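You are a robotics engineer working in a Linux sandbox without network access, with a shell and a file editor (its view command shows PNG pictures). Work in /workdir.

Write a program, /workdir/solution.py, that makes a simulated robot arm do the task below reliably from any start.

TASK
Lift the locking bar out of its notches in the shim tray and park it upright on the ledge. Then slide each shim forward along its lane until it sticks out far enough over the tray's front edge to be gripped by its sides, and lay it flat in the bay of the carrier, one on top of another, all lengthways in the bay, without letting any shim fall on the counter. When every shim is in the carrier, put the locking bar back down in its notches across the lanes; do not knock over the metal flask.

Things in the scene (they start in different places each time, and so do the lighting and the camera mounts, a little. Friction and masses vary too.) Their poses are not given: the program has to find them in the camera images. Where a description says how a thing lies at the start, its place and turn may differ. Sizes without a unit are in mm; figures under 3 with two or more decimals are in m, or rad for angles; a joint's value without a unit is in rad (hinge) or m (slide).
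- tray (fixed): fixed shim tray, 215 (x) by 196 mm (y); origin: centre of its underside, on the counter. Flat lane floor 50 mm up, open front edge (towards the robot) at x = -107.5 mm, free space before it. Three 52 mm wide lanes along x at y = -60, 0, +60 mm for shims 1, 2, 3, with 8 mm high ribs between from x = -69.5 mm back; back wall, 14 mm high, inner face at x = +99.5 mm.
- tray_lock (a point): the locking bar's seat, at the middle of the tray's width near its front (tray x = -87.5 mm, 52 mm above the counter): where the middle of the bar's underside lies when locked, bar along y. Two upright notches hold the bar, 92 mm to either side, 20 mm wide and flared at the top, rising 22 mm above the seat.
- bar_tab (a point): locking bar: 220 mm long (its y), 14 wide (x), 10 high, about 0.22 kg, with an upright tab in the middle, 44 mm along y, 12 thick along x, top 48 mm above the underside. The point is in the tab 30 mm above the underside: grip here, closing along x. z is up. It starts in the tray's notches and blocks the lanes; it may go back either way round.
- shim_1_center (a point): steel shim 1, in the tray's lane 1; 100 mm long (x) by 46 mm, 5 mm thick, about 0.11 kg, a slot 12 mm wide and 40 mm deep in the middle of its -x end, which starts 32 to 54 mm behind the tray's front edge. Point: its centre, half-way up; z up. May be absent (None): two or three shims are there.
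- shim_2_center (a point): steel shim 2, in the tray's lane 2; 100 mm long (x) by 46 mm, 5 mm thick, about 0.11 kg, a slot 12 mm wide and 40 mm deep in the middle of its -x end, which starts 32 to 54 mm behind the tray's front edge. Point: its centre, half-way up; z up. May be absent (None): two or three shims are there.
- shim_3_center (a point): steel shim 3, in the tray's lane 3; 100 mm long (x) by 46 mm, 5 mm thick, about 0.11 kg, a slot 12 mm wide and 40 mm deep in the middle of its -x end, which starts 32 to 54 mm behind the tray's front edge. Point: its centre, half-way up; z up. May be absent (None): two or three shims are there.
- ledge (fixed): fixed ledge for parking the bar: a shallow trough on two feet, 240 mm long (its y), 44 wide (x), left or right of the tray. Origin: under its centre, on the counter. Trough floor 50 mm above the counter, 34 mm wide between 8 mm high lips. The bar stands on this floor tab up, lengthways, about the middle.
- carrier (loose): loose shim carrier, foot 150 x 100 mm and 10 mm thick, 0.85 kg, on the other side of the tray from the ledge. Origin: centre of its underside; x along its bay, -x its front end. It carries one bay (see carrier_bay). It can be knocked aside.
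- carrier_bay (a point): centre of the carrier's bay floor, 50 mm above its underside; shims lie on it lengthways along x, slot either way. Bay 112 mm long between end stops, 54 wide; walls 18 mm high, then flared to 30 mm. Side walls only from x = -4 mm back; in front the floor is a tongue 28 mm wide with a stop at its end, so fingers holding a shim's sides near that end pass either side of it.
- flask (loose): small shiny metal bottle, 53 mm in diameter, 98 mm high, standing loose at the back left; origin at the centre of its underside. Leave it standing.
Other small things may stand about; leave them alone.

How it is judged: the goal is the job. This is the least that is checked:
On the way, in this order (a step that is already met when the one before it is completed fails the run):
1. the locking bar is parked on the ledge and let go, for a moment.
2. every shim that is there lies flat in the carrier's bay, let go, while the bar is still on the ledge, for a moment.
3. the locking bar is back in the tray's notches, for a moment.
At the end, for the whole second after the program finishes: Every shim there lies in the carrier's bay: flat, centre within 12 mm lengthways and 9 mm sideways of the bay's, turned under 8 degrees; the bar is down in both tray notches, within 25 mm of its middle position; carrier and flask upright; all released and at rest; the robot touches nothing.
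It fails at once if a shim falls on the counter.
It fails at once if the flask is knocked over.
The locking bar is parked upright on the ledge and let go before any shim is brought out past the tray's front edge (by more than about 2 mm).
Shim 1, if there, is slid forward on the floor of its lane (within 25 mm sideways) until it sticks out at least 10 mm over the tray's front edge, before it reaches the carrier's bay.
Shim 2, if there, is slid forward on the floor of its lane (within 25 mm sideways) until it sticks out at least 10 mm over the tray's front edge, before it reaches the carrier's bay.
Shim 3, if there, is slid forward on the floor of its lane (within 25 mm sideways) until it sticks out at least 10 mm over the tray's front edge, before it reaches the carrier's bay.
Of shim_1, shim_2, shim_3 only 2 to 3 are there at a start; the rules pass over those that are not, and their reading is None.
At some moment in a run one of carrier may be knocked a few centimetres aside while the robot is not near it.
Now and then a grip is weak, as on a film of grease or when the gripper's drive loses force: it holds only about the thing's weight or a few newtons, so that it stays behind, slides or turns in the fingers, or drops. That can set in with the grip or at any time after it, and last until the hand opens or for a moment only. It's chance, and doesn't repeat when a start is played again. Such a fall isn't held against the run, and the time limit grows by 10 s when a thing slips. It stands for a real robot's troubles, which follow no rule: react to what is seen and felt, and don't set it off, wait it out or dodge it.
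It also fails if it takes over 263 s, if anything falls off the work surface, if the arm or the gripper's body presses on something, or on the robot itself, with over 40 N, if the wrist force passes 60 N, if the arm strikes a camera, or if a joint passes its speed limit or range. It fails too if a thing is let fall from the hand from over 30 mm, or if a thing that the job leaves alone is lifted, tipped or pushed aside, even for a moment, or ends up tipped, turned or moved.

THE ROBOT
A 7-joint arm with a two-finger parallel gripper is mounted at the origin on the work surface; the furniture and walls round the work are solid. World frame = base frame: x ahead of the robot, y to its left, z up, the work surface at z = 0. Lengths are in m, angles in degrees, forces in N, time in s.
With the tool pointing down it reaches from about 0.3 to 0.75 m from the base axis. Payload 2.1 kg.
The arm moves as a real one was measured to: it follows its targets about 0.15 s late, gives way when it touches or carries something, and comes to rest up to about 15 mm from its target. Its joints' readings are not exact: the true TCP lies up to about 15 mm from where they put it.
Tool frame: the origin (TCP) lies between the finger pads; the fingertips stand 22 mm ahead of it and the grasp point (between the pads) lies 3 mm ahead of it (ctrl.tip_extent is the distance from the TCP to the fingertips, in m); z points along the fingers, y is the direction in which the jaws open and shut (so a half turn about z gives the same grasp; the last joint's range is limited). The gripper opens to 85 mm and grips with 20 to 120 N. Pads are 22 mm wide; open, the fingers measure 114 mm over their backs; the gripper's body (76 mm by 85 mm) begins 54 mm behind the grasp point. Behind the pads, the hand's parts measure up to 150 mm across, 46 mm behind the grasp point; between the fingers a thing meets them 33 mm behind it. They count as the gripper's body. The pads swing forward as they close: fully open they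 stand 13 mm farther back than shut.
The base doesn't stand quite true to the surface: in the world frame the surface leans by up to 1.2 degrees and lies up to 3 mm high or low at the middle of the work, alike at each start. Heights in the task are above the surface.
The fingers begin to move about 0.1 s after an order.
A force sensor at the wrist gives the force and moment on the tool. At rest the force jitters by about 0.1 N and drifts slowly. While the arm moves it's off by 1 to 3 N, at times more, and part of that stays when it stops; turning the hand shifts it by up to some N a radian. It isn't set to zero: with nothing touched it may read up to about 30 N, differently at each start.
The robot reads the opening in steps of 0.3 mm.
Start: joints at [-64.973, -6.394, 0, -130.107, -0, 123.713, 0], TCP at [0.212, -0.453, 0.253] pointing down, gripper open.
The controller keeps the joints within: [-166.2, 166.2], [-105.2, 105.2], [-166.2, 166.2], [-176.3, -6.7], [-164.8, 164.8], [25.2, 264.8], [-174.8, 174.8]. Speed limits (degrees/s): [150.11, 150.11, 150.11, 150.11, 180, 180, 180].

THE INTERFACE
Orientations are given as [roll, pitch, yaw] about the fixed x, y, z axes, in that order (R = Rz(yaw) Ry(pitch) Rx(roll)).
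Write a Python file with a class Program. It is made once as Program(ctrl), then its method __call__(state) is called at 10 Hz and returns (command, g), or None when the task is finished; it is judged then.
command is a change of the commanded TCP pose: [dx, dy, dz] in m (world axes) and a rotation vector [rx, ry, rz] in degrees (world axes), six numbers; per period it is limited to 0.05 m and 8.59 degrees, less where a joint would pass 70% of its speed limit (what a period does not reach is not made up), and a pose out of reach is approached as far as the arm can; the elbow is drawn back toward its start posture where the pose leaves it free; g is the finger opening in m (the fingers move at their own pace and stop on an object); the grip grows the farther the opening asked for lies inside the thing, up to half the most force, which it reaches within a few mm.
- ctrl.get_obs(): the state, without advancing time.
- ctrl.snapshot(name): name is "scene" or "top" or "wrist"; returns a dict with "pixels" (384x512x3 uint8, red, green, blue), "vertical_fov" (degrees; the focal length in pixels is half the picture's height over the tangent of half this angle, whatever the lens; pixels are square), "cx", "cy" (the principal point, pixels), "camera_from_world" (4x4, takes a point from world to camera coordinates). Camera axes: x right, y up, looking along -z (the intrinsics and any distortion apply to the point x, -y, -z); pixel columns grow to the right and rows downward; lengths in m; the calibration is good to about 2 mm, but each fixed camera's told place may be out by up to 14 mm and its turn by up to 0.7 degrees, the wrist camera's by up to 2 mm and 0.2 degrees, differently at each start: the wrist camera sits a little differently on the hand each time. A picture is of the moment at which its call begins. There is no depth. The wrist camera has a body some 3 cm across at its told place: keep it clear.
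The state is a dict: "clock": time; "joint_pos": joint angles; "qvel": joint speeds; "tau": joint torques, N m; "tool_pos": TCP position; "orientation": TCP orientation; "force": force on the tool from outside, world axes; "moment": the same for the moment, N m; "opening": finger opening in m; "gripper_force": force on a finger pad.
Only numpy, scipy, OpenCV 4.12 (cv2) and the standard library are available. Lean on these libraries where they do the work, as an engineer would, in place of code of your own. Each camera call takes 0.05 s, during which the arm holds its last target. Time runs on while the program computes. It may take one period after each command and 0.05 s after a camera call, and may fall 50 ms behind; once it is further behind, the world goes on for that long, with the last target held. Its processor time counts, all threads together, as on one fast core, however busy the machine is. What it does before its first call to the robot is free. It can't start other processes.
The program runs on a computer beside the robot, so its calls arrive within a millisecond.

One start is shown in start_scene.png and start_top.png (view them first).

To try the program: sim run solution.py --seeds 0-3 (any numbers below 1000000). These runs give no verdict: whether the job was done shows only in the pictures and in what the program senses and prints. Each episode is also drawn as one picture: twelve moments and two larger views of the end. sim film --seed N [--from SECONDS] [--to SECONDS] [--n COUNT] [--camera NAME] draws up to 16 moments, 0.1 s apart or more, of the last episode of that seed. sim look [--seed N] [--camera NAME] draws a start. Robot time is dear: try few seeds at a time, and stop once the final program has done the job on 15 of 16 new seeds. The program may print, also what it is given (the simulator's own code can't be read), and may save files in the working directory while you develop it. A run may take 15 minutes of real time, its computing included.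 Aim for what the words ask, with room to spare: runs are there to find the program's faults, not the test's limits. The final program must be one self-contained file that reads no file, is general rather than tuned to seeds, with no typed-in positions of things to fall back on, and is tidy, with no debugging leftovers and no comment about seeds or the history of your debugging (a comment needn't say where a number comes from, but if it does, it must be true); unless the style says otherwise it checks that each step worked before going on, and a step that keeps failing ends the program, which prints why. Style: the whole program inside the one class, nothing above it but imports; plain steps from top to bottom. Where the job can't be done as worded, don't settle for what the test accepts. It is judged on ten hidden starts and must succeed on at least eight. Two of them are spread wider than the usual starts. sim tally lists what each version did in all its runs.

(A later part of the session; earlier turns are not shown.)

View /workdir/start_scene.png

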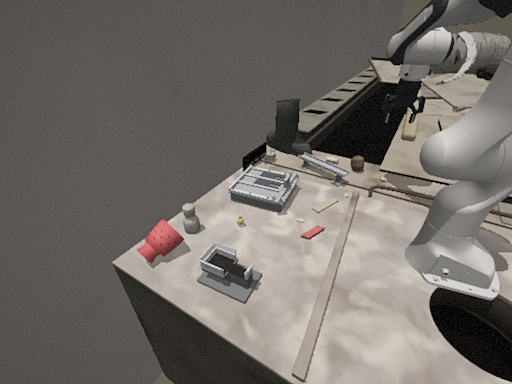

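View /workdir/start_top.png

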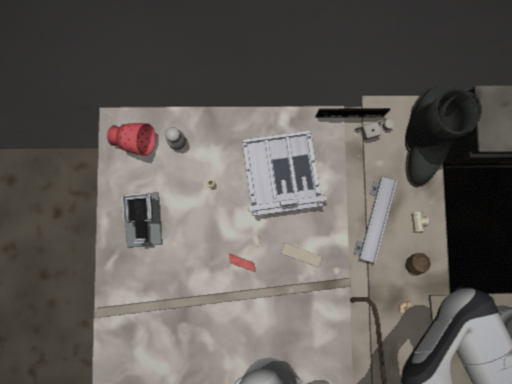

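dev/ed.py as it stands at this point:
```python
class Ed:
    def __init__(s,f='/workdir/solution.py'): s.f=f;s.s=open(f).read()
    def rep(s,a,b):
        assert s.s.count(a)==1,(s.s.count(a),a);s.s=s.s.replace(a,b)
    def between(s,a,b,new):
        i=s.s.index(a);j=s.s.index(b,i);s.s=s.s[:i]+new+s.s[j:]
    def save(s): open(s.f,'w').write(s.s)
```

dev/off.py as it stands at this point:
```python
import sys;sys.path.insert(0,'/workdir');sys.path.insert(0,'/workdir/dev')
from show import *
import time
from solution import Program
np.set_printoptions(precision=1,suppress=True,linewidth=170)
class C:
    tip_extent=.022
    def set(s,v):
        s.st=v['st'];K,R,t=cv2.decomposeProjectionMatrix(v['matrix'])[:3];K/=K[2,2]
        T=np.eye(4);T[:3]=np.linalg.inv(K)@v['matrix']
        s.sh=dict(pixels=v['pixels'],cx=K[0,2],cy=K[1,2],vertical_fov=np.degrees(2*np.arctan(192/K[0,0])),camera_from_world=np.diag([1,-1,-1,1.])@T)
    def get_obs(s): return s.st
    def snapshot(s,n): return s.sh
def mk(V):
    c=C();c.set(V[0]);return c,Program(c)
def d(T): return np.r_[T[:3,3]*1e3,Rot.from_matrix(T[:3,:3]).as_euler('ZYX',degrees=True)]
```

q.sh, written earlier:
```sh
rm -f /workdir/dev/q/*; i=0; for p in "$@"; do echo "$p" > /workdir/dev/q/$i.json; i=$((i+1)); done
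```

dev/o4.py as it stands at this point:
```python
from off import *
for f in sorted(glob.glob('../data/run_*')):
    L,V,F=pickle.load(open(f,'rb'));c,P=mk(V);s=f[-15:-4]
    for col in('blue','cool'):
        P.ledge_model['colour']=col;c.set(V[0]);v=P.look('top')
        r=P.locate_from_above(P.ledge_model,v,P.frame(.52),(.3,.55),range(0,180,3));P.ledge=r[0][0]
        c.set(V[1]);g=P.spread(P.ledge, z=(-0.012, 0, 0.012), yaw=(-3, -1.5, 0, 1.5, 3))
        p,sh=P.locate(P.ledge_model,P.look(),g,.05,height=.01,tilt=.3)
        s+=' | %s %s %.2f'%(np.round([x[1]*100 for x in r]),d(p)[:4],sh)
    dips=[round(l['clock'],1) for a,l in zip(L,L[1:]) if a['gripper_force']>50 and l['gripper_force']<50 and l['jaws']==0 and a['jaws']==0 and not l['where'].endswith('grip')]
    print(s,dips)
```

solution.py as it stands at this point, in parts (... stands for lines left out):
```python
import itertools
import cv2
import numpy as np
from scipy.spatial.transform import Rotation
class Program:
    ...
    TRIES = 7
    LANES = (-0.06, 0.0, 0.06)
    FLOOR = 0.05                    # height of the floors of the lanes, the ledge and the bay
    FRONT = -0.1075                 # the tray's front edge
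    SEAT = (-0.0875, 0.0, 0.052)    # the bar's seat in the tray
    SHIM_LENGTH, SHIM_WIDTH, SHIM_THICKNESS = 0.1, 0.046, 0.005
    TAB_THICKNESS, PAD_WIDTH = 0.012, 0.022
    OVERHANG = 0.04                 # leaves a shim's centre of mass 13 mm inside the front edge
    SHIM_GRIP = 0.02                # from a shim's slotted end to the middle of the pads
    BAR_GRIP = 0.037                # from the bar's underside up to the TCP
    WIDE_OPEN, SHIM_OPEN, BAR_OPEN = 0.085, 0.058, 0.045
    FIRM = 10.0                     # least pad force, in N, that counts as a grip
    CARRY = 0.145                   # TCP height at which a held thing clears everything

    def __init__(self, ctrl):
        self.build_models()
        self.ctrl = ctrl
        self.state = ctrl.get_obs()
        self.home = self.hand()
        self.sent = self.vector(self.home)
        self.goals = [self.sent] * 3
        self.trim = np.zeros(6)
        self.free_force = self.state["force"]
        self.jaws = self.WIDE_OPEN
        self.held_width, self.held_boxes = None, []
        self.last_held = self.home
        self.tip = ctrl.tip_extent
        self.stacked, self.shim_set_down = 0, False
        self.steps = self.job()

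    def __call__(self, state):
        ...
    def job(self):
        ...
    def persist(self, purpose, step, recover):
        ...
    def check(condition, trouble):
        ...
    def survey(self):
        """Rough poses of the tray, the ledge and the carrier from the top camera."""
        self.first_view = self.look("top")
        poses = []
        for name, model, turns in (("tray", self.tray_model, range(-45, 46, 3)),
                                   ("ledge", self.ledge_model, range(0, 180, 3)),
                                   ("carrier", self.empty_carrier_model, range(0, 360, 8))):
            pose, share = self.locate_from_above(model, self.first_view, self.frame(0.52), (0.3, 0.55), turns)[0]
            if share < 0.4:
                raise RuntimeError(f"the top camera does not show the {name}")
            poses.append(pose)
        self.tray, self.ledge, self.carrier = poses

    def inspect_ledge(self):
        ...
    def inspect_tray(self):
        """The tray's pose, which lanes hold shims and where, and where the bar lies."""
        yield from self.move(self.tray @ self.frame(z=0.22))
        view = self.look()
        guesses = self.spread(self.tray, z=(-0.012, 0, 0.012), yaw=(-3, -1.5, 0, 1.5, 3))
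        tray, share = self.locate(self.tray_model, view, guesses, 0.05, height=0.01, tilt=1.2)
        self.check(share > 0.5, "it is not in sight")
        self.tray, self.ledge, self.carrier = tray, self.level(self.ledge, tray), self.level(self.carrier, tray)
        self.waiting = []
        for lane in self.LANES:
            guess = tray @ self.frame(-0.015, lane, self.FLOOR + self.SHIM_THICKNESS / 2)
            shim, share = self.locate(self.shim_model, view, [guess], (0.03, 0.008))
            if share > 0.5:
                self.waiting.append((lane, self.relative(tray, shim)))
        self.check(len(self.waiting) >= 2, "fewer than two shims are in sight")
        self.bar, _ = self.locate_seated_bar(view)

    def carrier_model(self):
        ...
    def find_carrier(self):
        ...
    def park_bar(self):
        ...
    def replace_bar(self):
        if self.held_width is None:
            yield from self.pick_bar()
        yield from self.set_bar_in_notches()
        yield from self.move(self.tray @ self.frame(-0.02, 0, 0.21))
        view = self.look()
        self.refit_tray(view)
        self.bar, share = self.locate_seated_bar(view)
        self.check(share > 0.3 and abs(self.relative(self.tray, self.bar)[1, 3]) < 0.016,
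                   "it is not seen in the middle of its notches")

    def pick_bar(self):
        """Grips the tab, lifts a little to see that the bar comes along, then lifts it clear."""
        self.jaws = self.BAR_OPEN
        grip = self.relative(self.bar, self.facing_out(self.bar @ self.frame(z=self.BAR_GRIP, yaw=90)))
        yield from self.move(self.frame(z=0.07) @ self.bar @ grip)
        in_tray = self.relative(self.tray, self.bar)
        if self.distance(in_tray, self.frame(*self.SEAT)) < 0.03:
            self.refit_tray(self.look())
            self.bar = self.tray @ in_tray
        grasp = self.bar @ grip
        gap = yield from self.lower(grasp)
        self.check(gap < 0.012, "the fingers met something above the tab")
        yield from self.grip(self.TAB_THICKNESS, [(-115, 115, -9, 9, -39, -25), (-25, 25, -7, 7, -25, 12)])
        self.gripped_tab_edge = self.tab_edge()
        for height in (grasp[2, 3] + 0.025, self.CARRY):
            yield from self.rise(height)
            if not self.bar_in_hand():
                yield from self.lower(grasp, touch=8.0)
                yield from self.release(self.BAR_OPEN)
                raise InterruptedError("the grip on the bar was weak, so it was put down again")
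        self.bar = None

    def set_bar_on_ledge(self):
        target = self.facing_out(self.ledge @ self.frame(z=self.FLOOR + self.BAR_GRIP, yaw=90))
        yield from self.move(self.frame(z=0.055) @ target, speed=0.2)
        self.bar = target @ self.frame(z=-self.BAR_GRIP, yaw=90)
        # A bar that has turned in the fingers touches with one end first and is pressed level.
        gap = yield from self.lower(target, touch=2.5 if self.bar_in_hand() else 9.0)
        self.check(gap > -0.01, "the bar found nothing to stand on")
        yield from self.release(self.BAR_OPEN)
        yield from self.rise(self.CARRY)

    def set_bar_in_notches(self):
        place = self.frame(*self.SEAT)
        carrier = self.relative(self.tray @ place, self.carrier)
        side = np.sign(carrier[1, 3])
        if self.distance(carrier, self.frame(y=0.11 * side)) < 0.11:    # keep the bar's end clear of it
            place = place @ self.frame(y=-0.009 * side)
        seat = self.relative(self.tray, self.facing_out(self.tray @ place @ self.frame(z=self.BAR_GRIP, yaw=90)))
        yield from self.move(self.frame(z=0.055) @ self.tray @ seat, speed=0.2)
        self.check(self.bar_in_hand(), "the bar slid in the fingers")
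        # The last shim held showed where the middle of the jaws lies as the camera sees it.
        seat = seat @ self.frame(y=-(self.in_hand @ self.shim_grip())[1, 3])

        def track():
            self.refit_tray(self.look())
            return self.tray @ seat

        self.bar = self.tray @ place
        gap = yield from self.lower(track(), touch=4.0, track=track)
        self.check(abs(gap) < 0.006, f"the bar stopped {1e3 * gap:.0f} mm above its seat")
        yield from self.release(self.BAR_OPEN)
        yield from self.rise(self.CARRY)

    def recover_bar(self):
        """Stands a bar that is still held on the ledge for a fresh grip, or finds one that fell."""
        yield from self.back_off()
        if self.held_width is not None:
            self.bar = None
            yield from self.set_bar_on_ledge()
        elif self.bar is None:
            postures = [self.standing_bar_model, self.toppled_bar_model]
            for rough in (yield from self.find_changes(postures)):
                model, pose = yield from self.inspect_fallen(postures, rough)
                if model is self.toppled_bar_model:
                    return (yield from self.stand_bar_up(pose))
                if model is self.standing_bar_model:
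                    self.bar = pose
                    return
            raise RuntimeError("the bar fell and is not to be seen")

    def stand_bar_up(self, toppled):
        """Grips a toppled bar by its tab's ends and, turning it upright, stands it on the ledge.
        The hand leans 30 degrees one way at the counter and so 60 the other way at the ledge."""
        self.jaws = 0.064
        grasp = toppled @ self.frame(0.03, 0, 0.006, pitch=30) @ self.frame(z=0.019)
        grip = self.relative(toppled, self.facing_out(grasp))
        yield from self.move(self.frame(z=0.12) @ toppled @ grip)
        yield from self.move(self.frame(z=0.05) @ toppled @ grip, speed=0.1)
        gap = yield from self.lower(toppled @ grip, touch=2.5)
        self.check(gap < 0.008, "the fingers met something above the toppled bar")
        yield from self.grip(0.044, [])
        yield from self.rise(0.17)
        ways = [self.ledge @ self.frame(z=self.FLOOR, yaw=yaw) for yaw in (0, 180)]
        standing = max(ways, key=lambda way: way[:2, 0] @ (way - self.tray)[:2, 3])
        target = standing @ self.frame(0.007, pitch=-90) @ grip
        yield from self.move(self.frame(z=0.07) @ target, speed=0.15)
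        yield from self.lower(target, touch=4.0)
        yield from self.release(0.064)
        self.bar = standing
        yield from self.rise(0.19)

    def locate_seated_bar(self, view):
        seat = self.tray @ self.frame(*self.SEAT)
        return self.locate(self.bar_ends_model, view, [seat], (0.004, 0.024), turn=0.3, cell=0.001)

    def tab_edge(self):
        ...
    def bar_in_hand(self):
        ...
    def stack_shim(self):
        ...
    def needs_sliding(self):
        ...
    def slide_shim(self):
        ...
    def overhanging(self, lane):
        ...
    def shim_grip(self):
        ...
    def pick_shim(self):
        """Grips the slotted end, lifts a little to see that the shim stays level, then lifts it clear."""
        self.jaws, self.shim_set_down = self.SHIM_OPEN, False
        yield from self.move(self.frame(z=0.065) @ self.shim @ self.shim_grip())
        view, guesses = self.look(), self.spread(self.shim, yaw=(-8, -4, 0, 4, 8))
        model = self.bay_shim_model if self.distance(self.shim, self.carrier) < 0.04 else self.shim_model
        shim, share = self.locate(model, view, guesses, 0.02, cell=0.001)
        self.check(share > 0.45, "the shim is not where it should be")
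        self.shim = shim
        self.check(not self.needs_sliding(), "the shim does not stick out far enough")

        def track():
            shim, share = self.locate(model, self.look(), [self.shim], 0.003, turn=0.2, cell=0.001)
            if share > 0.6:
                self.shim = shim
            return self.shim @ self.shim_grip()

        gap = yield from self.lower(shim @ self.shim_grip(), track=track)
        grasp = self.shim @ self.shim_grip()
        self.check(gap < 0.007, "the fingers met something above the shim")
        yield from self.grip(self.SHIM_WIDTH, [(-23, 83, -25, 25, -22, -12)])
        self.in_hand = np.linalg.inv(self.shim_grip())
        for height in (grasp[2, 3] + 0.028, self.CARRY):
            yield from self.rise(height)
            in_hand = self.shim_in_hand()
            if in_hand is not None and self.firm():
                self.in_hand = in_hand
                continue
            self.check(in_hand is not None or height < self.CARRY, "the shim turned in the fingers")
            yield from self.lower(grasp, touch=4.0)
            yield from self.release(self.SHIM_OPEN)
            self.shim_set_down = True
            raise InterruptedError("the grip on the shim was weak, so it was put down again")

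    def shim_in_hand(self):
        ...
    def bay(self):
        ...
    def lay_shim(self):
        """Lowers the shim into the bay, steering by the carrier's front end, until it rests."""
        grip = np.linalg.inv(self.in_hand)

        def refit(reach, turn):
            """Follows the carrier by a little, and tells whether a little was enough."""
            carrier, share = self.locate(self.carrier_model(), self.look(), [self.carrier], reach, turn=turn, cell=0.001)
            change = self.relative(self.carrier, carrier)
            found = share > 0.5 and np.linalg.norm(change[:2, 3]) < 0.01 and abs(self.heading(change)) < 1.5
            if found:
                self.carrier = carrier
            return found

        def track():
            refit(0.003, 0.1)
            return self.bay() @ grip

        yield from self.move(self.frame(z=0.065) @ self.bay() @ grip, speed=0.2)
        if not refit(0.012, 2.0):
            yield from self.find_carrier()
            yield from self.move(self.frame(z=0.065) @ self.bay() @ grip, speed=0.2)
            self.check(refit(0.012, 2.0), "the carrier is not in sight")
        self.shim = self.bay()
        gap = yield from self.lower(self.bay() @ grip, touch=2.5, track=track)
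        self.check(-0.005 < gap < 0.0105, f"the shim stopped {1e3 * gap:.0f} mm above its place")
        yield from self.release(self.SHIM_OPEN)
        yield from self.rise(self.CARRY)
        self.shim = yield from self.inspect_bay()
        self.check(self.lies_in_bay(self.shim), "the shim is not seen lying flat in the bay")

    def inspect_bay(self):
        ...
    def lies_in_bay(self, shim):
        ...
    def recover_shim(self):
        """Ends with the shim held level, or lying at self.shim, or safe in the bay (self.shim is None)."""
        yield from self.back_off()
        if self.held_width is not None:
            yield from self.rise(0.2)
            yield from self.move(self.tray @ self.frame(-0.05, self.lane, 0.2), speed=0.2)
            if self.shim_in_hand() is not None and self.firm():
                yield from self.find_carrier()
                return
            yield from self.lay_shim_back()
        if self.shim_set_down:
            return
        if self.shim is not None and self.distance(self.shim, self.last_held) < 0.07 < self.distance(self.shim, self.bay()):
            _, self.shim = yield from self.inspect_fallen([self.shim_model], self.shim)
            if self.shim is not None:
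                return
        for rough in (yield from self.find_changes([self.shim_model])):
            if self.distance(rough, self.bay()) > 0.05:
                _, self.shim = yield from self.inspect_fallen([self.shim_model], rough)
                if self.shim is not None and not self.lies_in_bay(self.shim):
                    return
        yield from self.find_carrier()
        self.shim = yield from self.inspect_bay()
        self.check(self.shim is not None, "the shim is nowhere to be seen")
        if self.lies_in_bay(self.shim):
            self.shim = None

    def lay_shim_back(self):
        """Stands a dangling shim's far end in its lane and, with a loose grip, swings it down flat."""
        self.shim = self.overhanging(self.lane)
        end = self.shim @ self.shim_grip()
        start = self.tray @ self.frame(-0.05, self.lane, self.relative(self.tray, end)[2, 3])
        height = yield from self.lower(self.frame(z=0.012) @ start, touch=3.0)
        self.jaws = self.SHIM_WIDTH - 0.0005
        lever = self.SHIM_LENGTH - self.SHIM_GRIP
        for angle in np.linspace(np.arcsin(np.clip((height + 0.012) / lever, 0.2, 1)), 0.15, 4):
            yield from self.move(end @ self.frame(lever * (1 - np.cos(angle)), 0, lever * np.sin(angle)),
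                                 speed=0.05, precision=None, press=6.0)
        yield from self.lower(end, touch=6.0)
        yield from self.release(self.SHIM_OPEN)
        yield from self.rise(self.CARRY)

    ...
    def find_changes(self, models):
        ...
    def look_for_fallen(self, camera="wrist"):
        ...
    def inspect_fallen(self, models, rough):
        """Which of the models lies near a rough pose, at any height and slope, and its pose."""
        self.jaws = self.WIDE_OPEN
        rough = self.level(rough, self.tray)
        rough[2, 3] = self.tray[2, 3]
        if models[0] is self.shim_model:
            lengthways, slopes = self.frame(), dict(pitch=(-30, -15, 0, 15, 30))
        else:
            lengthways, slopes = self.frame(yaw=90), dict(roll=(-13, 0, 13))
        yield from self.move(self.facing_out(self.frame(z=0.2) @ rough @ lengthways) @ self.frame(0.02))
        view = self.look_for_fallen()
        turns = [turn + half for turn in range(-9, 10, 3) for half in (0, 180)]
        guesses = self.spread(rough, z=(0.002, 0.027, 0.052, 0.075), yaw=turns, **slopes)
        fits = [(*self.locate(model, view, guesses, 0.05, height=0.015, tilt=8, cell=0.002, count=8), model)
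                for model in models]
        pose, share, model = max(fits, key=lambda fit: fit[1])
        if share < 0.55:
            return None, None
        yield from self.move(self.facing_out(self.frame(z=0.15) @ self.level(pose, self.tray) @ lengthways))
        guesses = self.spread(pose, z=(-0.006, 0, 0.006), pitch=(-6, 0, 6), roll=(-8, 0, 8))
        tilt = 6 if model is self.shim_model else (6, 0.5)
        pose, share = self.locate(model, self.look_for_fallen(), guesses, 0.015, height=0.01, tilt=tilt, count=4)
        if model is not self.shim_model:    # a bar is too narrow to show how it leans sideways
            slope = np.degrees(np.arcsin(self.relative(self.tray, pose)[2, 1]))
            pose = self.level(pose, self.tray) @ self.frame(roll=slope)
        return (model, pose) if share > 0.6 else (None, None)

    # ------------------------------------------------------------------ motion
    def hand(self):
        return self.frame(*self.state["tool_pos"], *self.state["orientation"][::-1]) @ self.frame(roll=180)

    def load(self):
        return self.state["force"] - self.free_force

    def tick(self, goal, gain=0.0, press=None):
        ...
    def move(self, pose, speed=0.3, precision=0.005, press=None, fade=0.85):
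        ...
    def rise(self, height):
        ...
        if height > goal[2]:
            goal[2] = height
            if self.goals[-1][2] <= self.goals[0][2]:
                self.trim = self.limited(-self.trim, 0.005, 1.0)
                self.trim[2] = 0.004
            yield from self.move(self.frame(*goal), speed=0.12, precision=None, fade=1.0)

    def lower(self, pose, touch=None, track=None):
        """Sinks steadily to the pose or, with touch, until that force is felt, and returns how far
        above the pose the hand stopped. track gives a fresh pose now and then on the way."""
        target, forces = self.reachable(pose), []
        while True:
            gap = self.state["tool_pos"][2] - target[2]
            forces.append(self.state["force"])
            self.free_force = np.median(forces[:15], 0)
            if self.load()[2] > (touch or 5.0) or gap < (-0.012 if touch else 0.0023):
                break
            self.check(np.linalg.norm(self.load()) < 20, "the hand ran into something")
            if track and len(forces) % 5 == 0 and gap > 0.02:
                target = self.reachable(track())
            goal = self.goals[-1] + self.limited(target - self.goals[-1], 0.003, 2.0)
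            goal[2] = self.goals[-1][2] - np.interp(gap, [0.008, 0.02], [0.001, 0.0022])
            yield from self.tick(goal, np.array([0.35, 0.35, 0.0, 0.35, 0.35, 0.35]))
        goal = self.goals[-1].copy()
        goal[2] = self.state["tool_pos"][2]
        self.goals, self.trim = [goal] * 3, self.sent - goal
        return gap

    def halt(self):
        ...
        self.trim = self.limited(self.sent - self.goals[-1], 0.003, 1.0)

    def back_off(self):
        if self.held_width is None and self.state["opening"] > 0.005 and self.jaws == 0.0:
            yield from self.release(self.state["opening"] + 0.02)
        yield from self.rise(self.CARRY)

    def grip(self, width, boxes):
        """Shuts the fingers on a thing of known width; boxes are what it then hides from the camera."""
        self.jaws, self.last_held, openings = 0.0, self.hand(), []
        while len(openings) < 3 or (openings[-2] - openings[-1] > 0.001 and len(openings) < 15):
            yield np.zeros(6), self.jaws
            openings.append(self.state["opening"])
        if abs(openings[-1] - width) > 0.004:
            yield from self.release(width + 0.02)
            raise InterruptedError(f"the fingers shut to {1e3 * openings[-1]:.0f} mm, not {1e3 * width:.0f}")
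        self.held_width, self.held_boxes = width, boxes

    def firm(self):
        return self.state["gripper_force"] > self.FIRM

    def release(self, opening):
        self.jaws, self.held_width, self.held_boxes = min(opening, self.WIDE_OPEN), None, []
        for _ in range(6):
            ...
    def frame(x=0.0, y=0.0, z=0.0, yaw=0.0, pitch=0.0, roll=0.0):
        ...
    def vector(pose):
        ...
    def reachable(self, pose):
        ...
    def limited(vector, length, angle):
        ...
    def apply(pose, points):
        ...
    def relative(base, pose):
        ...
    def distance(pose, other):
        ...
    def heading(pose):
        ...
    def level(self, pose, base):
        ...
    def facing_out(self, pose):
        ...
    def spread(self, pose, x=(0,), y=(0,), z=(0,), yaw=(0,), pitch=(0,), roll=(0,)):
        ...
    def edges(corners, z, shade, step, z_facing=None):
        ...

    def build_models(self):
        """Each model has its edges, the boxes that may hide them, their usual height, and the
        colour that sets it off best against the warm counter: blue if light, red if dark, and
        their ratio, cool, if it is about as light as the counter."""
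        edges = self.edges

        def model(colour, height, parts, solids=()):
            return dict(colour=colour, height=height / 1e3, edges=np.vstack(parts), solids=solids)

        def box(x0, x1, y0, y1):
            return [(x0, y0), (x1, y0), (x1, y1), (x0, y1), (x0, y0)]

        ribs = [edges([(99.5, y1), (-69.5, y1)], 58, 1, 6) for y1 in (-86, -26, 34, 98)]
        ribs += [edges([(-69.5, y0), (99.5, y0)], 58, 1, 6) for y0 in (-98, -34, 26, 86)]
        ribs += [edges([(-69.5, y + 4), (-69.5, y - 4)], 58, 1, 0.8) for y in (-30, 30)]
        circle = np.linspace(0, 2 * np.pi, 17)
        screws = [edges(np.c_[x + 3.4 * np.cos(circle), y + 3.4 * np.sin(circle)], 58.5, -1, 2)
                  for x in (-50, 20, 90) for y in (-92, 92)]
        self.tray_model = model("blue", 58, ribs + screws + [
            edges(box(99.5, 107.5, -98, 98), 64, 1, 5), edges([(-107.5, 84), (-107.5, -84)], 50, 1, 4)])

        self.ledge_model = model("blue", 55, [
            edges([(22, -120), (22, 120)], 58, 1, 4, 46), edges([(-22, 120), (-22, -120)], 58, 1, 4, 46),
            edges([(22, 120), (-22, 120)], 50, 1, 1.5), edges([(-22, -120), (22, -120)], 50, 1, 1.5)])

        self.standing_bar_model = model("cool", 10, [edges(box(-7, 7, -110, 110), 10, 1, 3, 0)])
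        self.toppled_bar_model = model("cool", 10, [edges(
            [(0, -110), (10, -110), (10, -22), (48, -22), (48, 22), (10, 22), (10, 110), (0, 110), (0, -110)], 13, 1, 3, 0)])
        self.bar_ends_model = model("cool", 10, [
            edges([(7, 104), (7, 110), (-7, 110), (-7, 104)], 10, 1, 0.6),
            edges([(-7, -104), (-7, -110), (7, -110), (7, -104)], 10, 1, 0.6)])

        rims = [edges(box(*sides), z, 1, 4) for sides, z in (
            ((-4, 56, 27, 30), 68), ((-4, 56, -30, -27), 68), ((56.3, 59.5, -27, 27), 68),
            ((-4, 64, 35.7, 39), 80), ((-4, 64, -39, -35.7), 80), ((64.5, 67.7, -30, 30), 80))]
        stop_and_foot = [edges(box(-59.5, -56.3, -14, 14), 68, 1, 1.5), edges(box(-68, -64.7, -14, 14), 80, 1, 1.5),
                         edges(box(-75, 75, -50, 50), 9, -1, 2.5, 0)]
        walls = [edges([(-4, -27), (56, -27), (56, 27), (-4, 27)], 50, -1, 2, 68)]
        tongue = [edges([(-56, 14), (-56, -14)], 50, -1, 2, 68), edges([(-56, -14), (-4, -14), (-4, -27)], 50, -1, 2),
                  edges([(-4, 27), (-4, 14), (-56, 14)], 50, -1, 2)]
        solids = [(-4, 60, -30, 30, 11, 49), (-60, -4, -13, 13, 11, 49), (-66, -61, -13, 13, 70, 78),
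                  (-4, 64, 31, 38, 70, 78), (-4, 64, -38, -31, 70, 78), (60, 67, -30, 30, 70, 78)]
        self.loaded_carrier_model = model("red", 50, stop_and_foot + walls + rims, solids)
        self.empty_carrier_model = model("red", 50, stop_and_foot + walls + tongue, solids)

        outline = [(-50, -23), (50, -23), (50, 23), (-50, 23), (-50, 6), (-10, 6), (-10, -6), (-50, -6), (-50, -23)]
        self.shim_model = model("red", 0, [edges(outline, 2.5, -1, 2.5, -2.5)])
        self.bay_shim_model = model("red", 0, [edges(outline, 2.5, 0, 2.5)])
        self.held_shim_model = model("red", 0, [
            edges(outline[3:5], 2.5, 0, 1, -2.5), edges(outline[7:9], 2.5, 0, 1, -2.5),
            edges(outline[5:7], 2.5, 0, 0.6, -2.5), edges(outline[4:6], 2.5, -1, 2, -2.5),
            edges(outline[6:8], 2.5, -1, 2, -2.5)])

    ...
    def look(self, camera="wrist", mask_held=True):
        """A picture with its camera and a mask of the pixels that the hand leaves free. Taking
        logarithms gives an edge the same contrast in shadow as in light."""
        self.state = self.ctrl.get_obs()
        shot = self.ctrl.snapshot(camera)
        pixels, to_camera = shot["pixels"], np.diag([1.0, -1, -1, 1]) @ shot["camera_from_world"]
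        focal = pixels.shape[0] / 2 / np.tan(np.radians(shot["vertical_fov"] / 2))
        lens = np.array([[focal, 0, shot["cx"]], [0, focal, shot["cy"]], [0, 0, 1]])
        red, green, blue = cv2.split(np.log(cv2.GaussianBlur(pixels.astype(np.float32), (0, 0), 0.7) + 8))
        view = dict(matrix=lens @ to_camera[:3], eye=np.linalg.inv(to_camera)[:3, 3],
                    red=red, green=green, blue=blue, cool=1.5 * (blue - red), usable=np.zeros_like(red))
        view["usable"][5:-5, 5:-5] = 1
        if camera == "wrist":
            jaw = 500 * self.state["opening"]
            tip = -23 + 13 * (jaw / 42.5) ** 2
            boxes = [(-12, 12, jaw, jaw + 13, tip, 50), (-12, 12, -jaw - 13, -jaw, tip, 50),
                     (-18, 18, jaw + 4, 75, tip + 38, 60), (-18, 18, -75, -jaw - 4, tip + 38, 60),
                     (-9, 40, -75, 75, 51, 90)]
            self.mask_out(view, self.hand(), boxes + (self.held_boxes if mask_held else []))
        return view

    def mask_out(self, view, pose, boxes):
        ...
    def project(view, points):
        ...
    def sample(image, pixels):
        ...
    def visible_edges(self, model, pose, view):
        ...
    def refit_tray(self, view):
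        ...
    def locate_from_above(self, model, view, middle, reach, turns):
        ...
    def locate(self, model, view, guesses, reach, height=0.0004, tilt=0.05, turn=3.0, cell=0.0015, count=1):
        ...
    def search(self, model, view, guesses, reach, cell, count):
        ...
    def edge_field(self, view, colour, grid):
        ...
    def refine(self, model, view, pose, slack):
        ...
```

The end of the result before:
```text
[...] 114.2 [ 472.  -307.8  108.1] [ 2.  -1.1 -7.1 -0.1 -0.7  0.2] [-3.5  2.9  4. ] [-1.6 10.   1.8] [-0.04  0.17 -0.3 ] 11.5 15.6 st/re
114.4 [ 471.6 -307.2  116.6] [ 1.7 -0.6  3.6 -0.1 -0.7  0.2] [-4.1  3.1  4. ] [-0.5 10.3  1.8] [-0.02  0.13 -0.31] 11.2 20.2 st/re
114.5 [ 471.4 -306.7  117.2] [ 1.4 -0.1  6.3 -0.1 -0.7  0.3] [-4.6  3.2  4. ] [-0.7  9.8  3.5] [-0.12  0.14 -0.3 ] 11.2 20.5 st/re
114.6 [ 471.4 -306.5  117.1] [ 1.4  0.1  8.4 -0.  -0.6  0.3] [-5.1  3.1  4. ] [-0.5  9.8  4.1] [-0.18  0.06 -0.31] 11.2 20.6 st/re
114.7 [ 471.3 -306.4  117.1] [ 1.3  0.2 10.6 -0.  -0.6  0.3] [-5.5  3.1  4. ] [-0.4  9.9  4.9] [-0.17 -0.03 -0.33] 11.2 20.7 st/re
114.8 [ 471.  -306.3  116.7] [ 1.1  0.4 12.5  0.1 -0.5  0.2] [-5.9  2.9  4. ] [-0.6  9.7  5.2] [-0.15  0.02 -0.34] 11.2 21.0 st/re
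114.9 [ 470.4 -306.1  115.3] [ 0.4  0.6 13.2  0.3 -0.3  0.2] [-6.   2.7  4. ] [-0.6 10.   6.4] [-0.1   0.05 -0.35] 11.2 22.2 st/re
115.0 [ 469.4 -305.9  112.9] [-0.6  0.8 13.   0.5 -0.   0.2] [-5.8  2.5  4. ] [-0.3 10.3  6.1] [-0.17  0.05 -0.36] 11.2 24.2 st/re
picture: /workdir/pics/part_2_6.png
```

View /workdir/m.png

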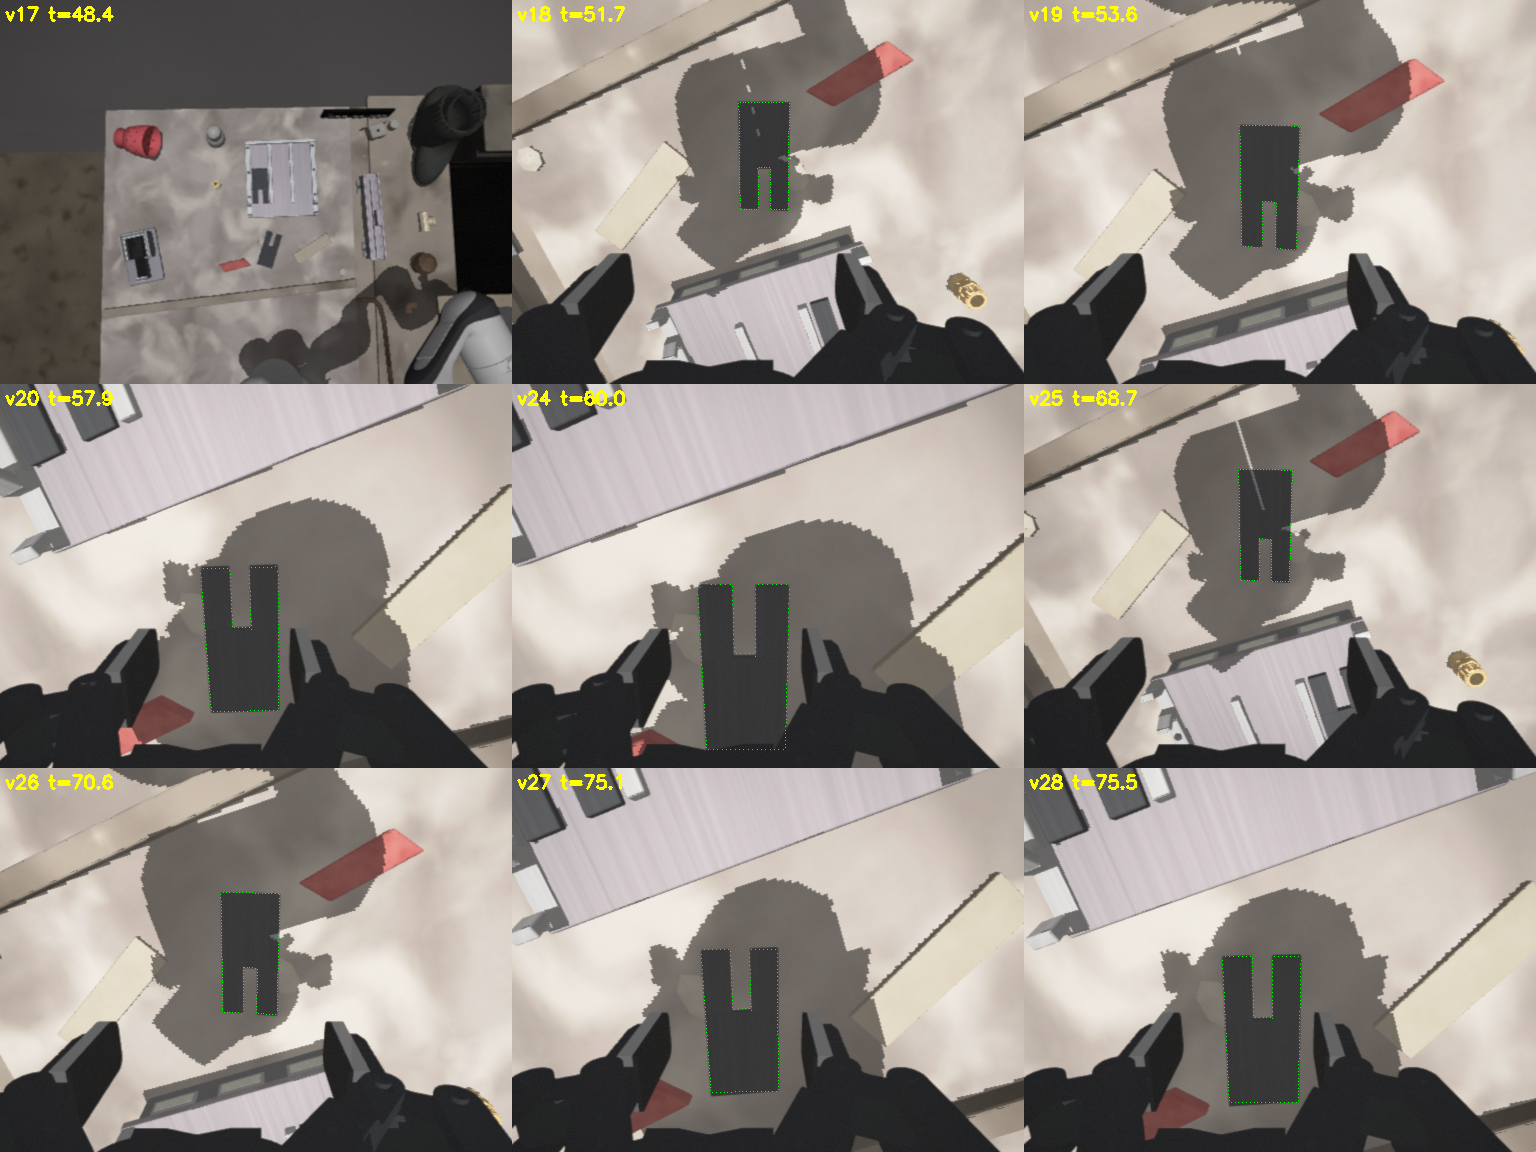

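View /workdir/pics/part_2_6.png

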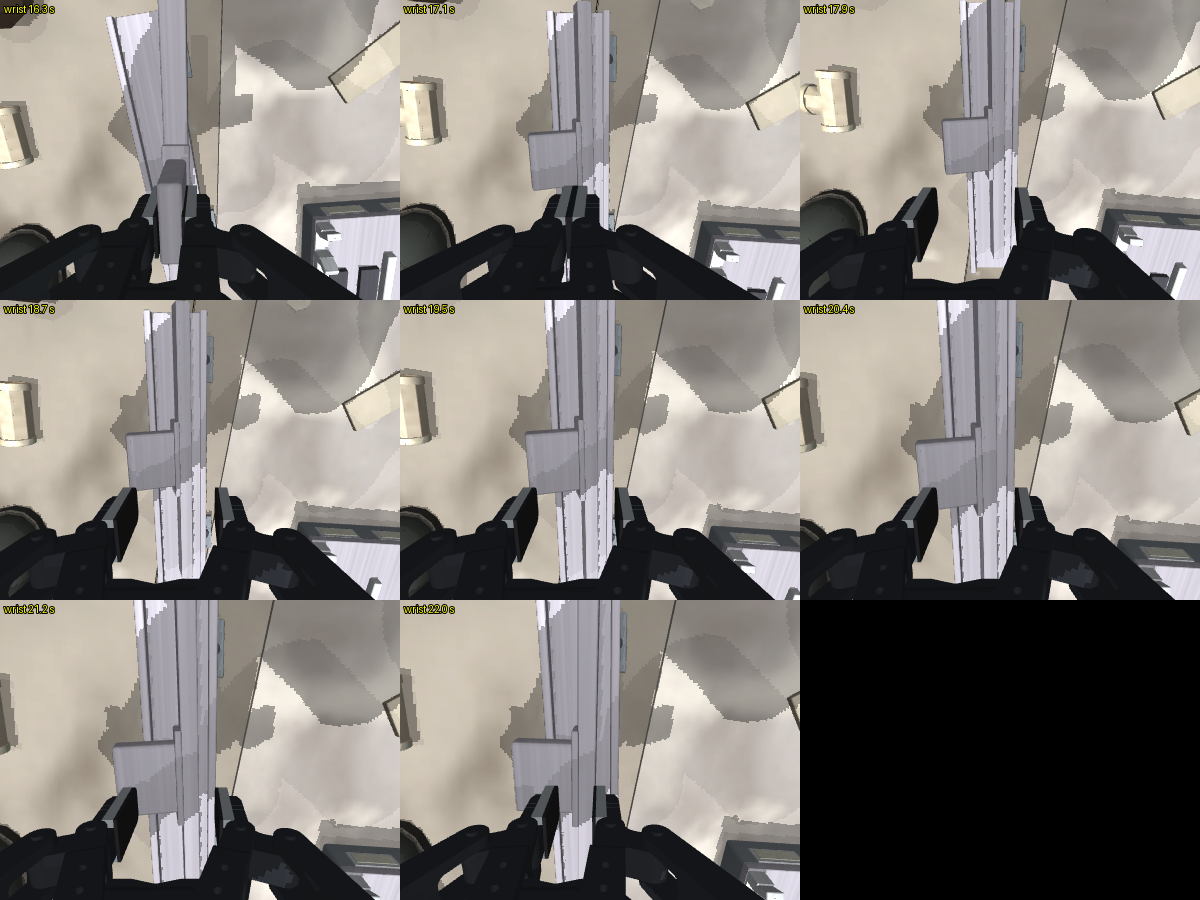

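```bash
cd /workdir; python3 - <<'E'
import sys;sys.path.insert(0,'dev')
from ed import Ed
e=Ed()
e.rep('FIRM = 10.0 ','FIRM = 30.0 ')
e.between('    def grip(self','        if abs(openings[-1]','''    def grip(self, width, boxes):
        """Shuts the fingers on a thing of known width; boxes are what it then hides from the camera.
        The pads swing down as they close, so they close gently."""
        self.last_held = self.hand()
        while self.jaws > width:
            self.jaws -= 0.003
            yield np.zeros(6), self.jaws
        self.jaws, openings = 0.0, []
        while len(openings) < 2 or (openings[-2] - openings[-1] > 0.001 and len(openings) < 15):
            yield np.zeros(6), self.jaws
            openings.append(self.state["opening"])
''')
e.rep('0.085, 0.058, 0.045','0.085, 0.058, 0.038')
e.rep('''                yield from self.lower(grasp, touch=8.0)
                yield from self.release(self.BAR_OPEN)
                raise InterruptedError("the grip on the bar was weak, so it was put down again")
''','''                yield from self.put_back(grasp, self.BAR_OPEN)
''')
e.rep('''            yield from self.lower(grasp, touch=4.0)
            yield from self.release(self.SHIM_OPEN)
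            self.shim_set_down = True
            raise InterruptedError("the grip on the shim was weak, so it was put down again")
''','''            yield from self.put_back(grasp, self.SHIM_OPEN)
''')
e.rep('''    def firm(self):''','''    def put_back(self, grasp, opening):
        yield from self.lower(grasp)
        yield from self.release(opening)
        self.set_down = True
        raise InterruptedError("the grip was weak, so the thing was put down again")

    def firm(self):''')
e.rep('self.jaws, self.shim_set_down = self.SHIM_OPEN, False','self.jaws, self.set_down = self.SHIM_OPEN, False')
e.rep('self.stacked, self.shim_set_down = 0, False\n','self.set_down = False           # the thing in work was put down safely and needs no search\n        self.stacked = 0\n')
e.rep('if self.shim_set_down:','if self.set_down:')
e.rep('        self.jaws = self.BAR_OPEN\n','        self.jaws, self.set_down = self.BAR_OPEN, False\n')
e.rep('''        self.bar, share = self.locate_seated_bar(view)
''','''        self.bar, share = self.locate_seated_bar(view)
        self.set_down = share > 0.3
''')
e.rep('yield from self.lower(end, touch=6.0)','yield from self.lower(end)')
e.rep('def lower(self, pose, touch=None, track=None):','def lower(self, pose, touch=None, depth=0.01, track=None):')
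e.rep('''until that force is felt, and returns how far
        above the pose the hand stopped. track gives a fresh pose now and then on the way."""''','''until that force is felt, at most depth beyond it.
        Returns how far above the pose the hand stopped. track gives a fresh pose now and then."""''')
e.rep('(-0.012 if touch else 0.0023)','(-depth if touch else 0.0023)')
e.rep('touch=2.5, track=track)\n        self.check(-0.005 < gap < 0.0105','touch=2.5, depth=0.002, track=track)\n        self.check(gap < 0.0105')
e.rep('self.check(gap > -0.01, "the bar found','self.check(gap > -0.009, "the bar found')
e.rep('y=-0.009 * side','y=-0.008 * side')
e.rep('[1, 3]) < 0.016','[1, 3]) < 0.017')
e.between('        elif self.bar is None:','    def stand_bar_up','''        elif not self.set_down:
            postures = [self.standing_bar_model, self.toppled_bar_model]
            places = yield from self.find_changes(postures)
            for rough in places[:2] + ([] if self.bar is None else [self.bar]):
                model, pose = yield from self.inspect_fallen(postures, rough)
                if model is self.toppled_bar_model:
                    return (yield from self.stand_bar_up(pose))
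                if model is self.standing_bar_model:
                    self.bar = pose
                    return
            # Upright in the notches or the trough it hardly shows; there the next grip will tell.
            if self.bar is None:
                raise RuntimeError("the bar fell and is not to be seen")

''')
e.between('        if models[0] is self.shim_model:','    # ------------------------------------------------------------------ motion','''        lengthways = self.frame(yaw=0 if models[0] is self.shim_model else 90)
        yield from self.move(self.facing_out(self.frame(z=0.2) @ rough @ lengthways) @ self.frame(0.02))
        view, fits = self.look_for_fallen(), []
        turns = [turn + half for turn in range(-9, 10, 3) for half in (0, 180)]
        for model in models:
            tilt = [6 if axis in model["slopes"] else 0.3 for axis in ("roll", "pitch")]
            guesses = self.spread(rough, z=(0.002, 0.027, 0.052, 0.075), yaw=turns, **model["slopes"])
            pose, share = self.locate(model, view, guesses, 0.05, height=0.015, tilt=tilt, cell=0.002, count=8)
            fits.append((share, pose, model, tilt))
        share, pose, model, tilt = max(fits, key=lambda fit: fit[0])
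        if share < 0.55:
            return None, None
        yield from self.move(self.facing_out(self.frame(z=0.15) @ self.level(pose, self.tray) @ lengthways))
        guesses = self.spread(pose, z=(-0.006, 0, 0.006), **{axis: (-6, 0, 6) for axis in model["slopes"]})
        pose, share = self.locate(model, self.look_for_fallen(), guesses, 0.015, height=0.01, tilt=tilt, count=4)
        return (model, pose) if share > 0.65 else (None, None)

''')
e.rep('''        def model(colour, height, parts, solids=()):
            return dict(colour=colour, height=height / 1e3, edges=np.vstack(parts), solids=solids)''','''        def model(colour, height, parts, solids=(), **slopes):
            return dict(colour=colour, height=height / 1e3, edges=np.vstack(parts), solids=solids, slopes=slopes)''')
e.between('        self.standing_bar_model = ','        self.bar_ends_model','''        self.standing_bar_model = model("cool", 10, [edges(box(-7, 7, -110, 110), 10, 1, 3, 0)], roll=(-13, 0, 13))
        self.toppled_bar_model = model("steel", 13, [
            edges([(10, -22), (48, -22), (48, 22), (10, 22)], 13, 0, 1.3),
            edges([(10, 26), (10, 110), (0, 110), (0, -110), (10, -110), (10, -26)], 14, 0, 5)],
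            roll=(-13, 0, 13), pitch=(0, -18))
''')
e.rep('[edges(outline, 2.5, -1, 2.5, -2.5)])','[edges(outline, 2.5, -1, 2.5, -2.5)], pitch=(-30, -15, 0, 15, 30), roll=(0,))')
e.rep('cool=1.5 * (blue - red), usable=np.zeros_like(red))','cool=1.5 * (blue - red), steel=2.5 * blue - 1.5 * red,\n                    usable=np.zeros_like(red))')
e.between('        """Each model has its edges','        edges = self.edges','''        """Each model has its edges and their usual height, the boxes that may hide them, the slopes
        at which it may lie after a fall, and the colour that sets it off best against the warm
        counter: blue if light, red if dark, cool (their ratio) if alike, or steel (blue and cool)."""
''')
e.save()
E
cd dev; cat > o5.py <<'E'
from off import *
for f in sorted(glob.glob('../data/run_*'))[:8]:
    L,V,F=pickle.load(open(f,'rb'));c,P=mk(V);P.waiting=[];P.move=lambda *a,**k: iter(())
    ol=P.locate;res=[]
    def loc(m,v,*a,**k):
        t=time.time();r=ol(m,v,*a,**k);res.append('%.2f(%.1fs)'%(r[1],time.time()-t));return r
    P.locate=loc;P.tray=[x[2] for x in F if x[1]=='tray_model' and x[0]>0][0]
    views=[(2,P.tray@P.frame(*P.SEAT))]+[(x[0],x[2]) for x in F if x[1]=='bar_model' and x[2][1,3]<-.2][:1]
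    for i,r in views:
        c.set(V[i]);g=P.inspect_fallen([P.standing_bar_model,P.toppled_bar_model],r);list(g);res.append('|')
    print(f[-15:-4],*res)
E
OMP_NUM_THREADS=1 python3 o5.py; cd ..
sh dev/q.sh "[[1,3.2,2,0.4]]" "[[1,2.3,2,0.4]]" "[[2,0.1,2.3,9],[3,2.2,2.2,0.1],[4,2.2,2.15,0.2]]" "[[1,0.1,0.8,9],[3,5.2,2.2,0.3]]"
VERB=1 python3 dev/mk.py dev/inj.py; time sim run dev/run.py --seeds 4,6,9,12 | grep -v "v2 shim_model .* 0\.[23][0-9]*$"
```

```text
17513595490 0.46(0.9s) 0.61(1.8s) 0.60(0.2s) |
17796340395 0.46(1.0s) 0.71(2.0s) 0.75(0.2s) | 0.49(1.0s) 0.61(1.9s) 0.62(0.2s) |
17796341087 0.47(1.0s) 0.55(1.9s) 0.56(0.2s) | 0.50(1.0s) 0.56(1.9s) 0.56(0.2s) |
17796388225 0.46(1.0s) 0.51(1.9s) | 0.49(0.9s) 0.53(1.8s) |
17796631447 0.46(0.9s) 0.78(1.7s) 0.75(0.2s) | 0.49(0.9s) 0.57(1.8s) 0.62(0.2s) |
18708585828 0.46(0.9s) 0.72(1.8s) 0.74(0.2s) |
18708753555 0.46(0.9s) 0.79(1.6s) 0.78(0.2s) |
18708921379 0.46(0.8s) 0.49(1.7s) |
seed 4: ran (126.82 s, 3.77 s of it while the program computed)
  peaks (forces smoothed over 0.04 s; joint_speed as a share of its limit): {'wrist_N': 17.89, 'joint_speed': 0.38}
  printed:
    PLAN [[2, 0.1, 2.3, 9], [3, 2.2, 2.2, 0.1], [4, 2.2, 2.15, 0.2]]
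    ID 20383671235
    6.3     bar [-0.4 -7.4 -0.2 -0.   0.   0. ] 0.99
    12.7     lowered pick_bar gap 1.6 [-0.33  0.27  0.08]
    20.9     lowered set_bar_on_ledge gap 2.6 [-0.23  0.4   2.62]
    27.8     lowered slide_shim gap 3.1 [-2.94 -0.13  8.81]
    40.4     lowered pick_shim gap 1.9 [-0.05 -0.09  0.21]
    41.2 INJECT [2, 0.1, 2.3, 9] persist/stack_shim/pick_shim/rise/move/tick [0.46 0.04 0.07]
           43.7 61.3
           43.7 61.1
           46.1 0.0
           46.1 0.0
           46.1 0.0
    41.7 v15 held_shim_model [487.7  45.8  75.6  -0.2  -1.   -1.3] 0.26
    41.7     in hand False [ 26.8   2.7 -18.3   0.4   0.    0. ] 0.26 0
           46.1 0.0
           46.1 0.0
           46.1 0.0
    43.8     lowered put_back gap 2.1 [0.51 0.29 1.01]
    44 s, trying to stack a shim: the grip was weak, so the thing was put down again
    50.0     lowered pick_shim gap 1.6 [ 0.13 -0.22  0.22]
    53.0 INJECT [3, 2.2, 2.2, 0.1] persist/stack_shim/lay_shim/move/tick [0.44 0.11 0.14]
           43.7 61.1
    57.3     lowered lay_shim gap 23.6 [-0.53 -0.07  2.98]
    57 s, trying to stack a shim: the shim stopped 24 mm above its place
    62.0 v28 held_shim_model [561.7  35.4 183.3  -4.   -0.6  -2.2] 0.51
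    68.0     lowered lay_shim gap 24.9 [-1.28 -0.5   2.83]
    68 s, trying to stack a shim: the shim stopped 25 mm above its place
    72.7 v35 held_shim_model [560.9  35.4 183.3  -4.   -0.4  -2.3] 0.52
    78.7     lowered lay_shim gap 25.0 [-1.2  -0.7   2.72]
    79 s, trying to stack a shim: the shim stopped 25 mm above its place
    83.4 v42 held_shim_model [560.8  35.3 183.4  -4.1  -0.4  -2.3] 0.52
    89.3     lowered lay_shim gap 24.9 [-1.23 -0.65  3.19]
    89 s, trying to stack a shim: the shim stopped 25 mm above its place
    94.0 v49 held_shim_model [560.9  35.3 183.3  -4.1  -0.4  -2.3] 0.52
    100.0     lowered lay_shim gap 25.0 [-1.14 -0.68  2.77]
    100 s, trying to stack a shim: the shim stopped 25 mm above its place
    104.7 v56 held_shim_model [560.8  35.3 183.4  -4.1  -0.4  -2.3] 0.49
    104.7     in hand False [ 30.   -1.  -16.5  -2.3   0.2  -0. ] 0.49 61
    109.6     lowered lay_shim_back gap 16.1 [-0.45  0.08  3.17]
    113.9     lowered lay_shim_back gap 2.1 [-0.34  0.11 -0.08]
    116.6 v57 shim_model [432.2  55.8  -8.1 -17.6  28.6  -0.9] 0.58
    124.1     lowered pick_shim gap 2.2 [-0.27 -0.39  0.34]
    125 s, trying to stack a shim: the fingers shut to 41 mm, not 46
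    Stopped at 125 s: could not stack a shim in 7 tries
seed 6: ran (64.3 s, 13.15 s of it while the program computed)
  peaks (forces smoothed over 0.04 s; joint_speed as a share of its limit): {'wrist_N': 24.72, 'joint_speed': 0.63}
  printed:
    PLAN [[1, 2.3, 2, 0.4]]
    ID 20383486946
    6.2     bar [-0.3 -7.9 -0.2 -0.1 -0.   0. ] 0.99
    12.6     lowered pick_bar gap 1.6 [ 0.1  -0.03  0.07]
    16.0 INJECT [1, 2.3, 2, 0.4] persist/park_bar/set_bar_on_ledge/move/tick [ 0.5  -0.17  0.14]
           11.2 58.7
           11.2 58.7
           13.2 0.0
           13.2 0.0
    17 s, trying to park the bar: the fingers lost their hold
    23.7 v8 standing_bar_model [ 476.4 -164.7    3.5   74.9    1.6  -13.1] 0.56
    31 s, trying to park the bar: the hand ran into something
    31 s, trying to park the bar: the hand ran into something
    39.2 v11 standing_bar_model [ 476.1 -164.5    3.6   74.9    1.6  -13.2] 0.58
    46 s, trying to park the bar: the hand ran into something
    46 s, trying to park the bar: the hand ran into something
    55.4 v14 standing_bar_model [ 481.5 -165.8    7.9   74.4    1.4   -0.7] 0.57
    63 s, trying to park the bar: the hand ran into something
    63 s, trying to park the bar: the hand ran into something
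    Stopped at 63 s: could not park the bar in 7 tries
seed 9: ran (143.47 s, 7.38 s of it while the program computed)
  peaks (forces smoothed over 0.04 s; joint_speed as a share of its limit): {'wrist_N': 9.12, 'joint_speed': 0.68}
  printed:
    PLAN [[1, 3.2, 2, 0.4]]
    ID 20383486943
    6.4     bar [-0.1 -4.3 -0.1 -0.1 -0.   0. ] 1.0
    12.8     lowered pick_bar gap 1.6 [-0.07 -0.19 -0.22]
    17.1 INJECT [1, 3.2, 2, 0.4] persist/park_bar/set_bar_on_ledge/move/tick [ 0.46 -0.24  0.15]
           11.5 30.5
           11.5 30.5
           13.6 0.0
           13.6 0.0
    18 s, trying to park the bar: the fingers lost their hold
    24.6 v8 standing_bar_model [ 491.7 -225.8    8.6   75.9    1.1   -0.5] 0.54
    34.8     lowered stand_bar_up gap 5.6 [-0.73  0.76  2.81]
    46.0     lowered stand_bar_up gap 4.8 [0.36 0.58 4.05]
    53.9     lowered pick_bar gap 1.5 [-0.34 -0.22  0.12]
    60.4     lowered set_bar_on_ledge gap -0.4 [-0.3   0.34  3.51]
    67.5     lowered slide_shim gap 2.1 [-1.51 -0.08  4.66]
    73.9 v15 empty_carrier_model [368.1 187.4  -3.7  15.6   0.2  -1.1] 0.22
    84.3     lowered pick_shim gap 2.0 [ 0.04  0.07 -0.29]
    92.3     lowered lay_shim gap 2.1 [-2.71 -1.03  5.91]
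    94.8     bay [ 0.3 -1.3  0.7 -0.3 -0.   0. ] 0.97
    100.2     lowered slide_shim gap 0.9 [-1.79 -0.14  5.02]
    112.6     lowered pick_shim gap 2.2 [-0.01 -0.11  0.16]
    120.2     lowered lay_shim gap 3.1 [-1.49 -1.05  5.05]
    122.6     bay [ 1.2 -1.2  0.5 -0.2 -0.   0. ] 0.94
    129.2     lowered pick_bar gap 2.2 [ 0.15 -0.16  0.23]
    138.3     lowered set_bar_in_notches gap -1.6 [-0.7   0.2   4.42]
    142.0     bar [ 1.2 -5.4 -0.2 -0.2  0.   0. ] 0.99
    Done at 142 s: 2 shims stacked, bar back in its notches
seed 12: ran (136.18 s, 7.33 s of it while the program computed)
  peaks (forces smoothed over 0.04 s; joint_speed as a share of its limit): {'wrist_N': 29.6, 'joint_speed': 0.38}
  printed:
    PLAN [[1, 0.1, 0.8, 9], [3, 5.2, 2.2, 0.3]]
    ID 20383718571
    6.5     bar [-0.3 -4.3 -0.1 -0.  -0.   0. ] 0.99
    12.8     lowered pick_bar gap 1.4 [-0.41  0.2   0.19]
    14.1 INJECT [1, 0.1, 0.8, 9] persist/park_bar/pick_bar/rise/move/tick [0.5  0.04 0.09]
           11.2 59.1
           11.2 58.8
           11.9 0.7
           11.9 0.4
           11.9 0.3
           11.9 0.6
           11.9 0.7
           11.9 0.9
    15.3     lowered put_back gap 24.1 [ 1.   -0.6   5.56]
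    16 s, trying to park the bar: the grip was weak, so the thing was put down again
    21.3     lowered pick_bar gap 1.9 [-0.13  0.02  0.1 ]
    29.6     lowered set_bar_on_ledge gap 3.2 [0.1  0.25 3.1 ]
    36.8     lowered slide_shim gap 0.8 [-1.3  -0.01  3.29]
    51.2     lowered pick_shim gap 1.5 [-0.2  -0.01 -0.02]
    57.2 INJECT [3, 5.2, 2.2, 0.3] persist/stack_shim/lay_shim/lower/lower/tick [0.43 0.42 0.13]
           43.7 61.1
           43.7 61.1
           46.1 1.9
    57.7     lowered lay_shim gap 54.2 [-1.6  -0.32  3.16]
    58 s, trying to stack a shim: the shim stopped 54 mm above its place
    63.0 v23 held_shim_model [552.6 -20.8 189.5  -4.5  -0.   -1.9] 0.15
    63.0     in hand False [ 28.7   0.7 -13.8   0.7   0.   -0. ] 0.15 61
    66.9     lowered lay_shim_back gap 43.6 [-1.42  0.02  3.8 ]
    70.9     lowered lay_shim_back gap 2.1 [ 0.   -0.43 -1.7 ]
    80.7     lowered pick_shim gap 6.1 [-1.93  0.13  5.6 ]
    82 s, trying to stack a shim: the fingers shut to 0 mm, not 46
    91.7     lowered pick_shim gap 7.7 [-1.38  0.04  5.31]
    92 s, trying to stack a shim: the fingers met something above the shim
    101.2     lowered pick_shim gap 7.9 [-1.11  0.84  5.13]
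    101 s, trying to stack a shim: the fingers met something above the shim
    110.7     lowered pick_shim gap 6.3 [-1.42 -0.17  5.7 ]
    112 s, trying to stack a shim: the fingers shut to -0 mm, not 46
    121.8     lowered pick_shim gap 6.1 [-1.74  0.05  5.03]
    123 s, trying to stack a shim: the fingers shut to 0 mm, not 46
    133.1     lowered pick_shim gap 5.8 [-1.55  0.31  6.09]
    135 s, trying to stack a shim: the fingers shut to 0 mm, not 46
    Stopped at 135 s: could not stack a shim in 7 tries
seed 4 drawn, picture: /workdir/pics/film_32_4.png
seed 6 drawn, picture: /workdir/pics/film_32_6.png
seed 9 drawn, picture: /workdir/pics/film_32_9.png
seed 12 drawn, picture: /workdir/pics/film_32_12.png
4 run

real	3m11.269s
user	0m0.032s
sys	0m0.010s
```

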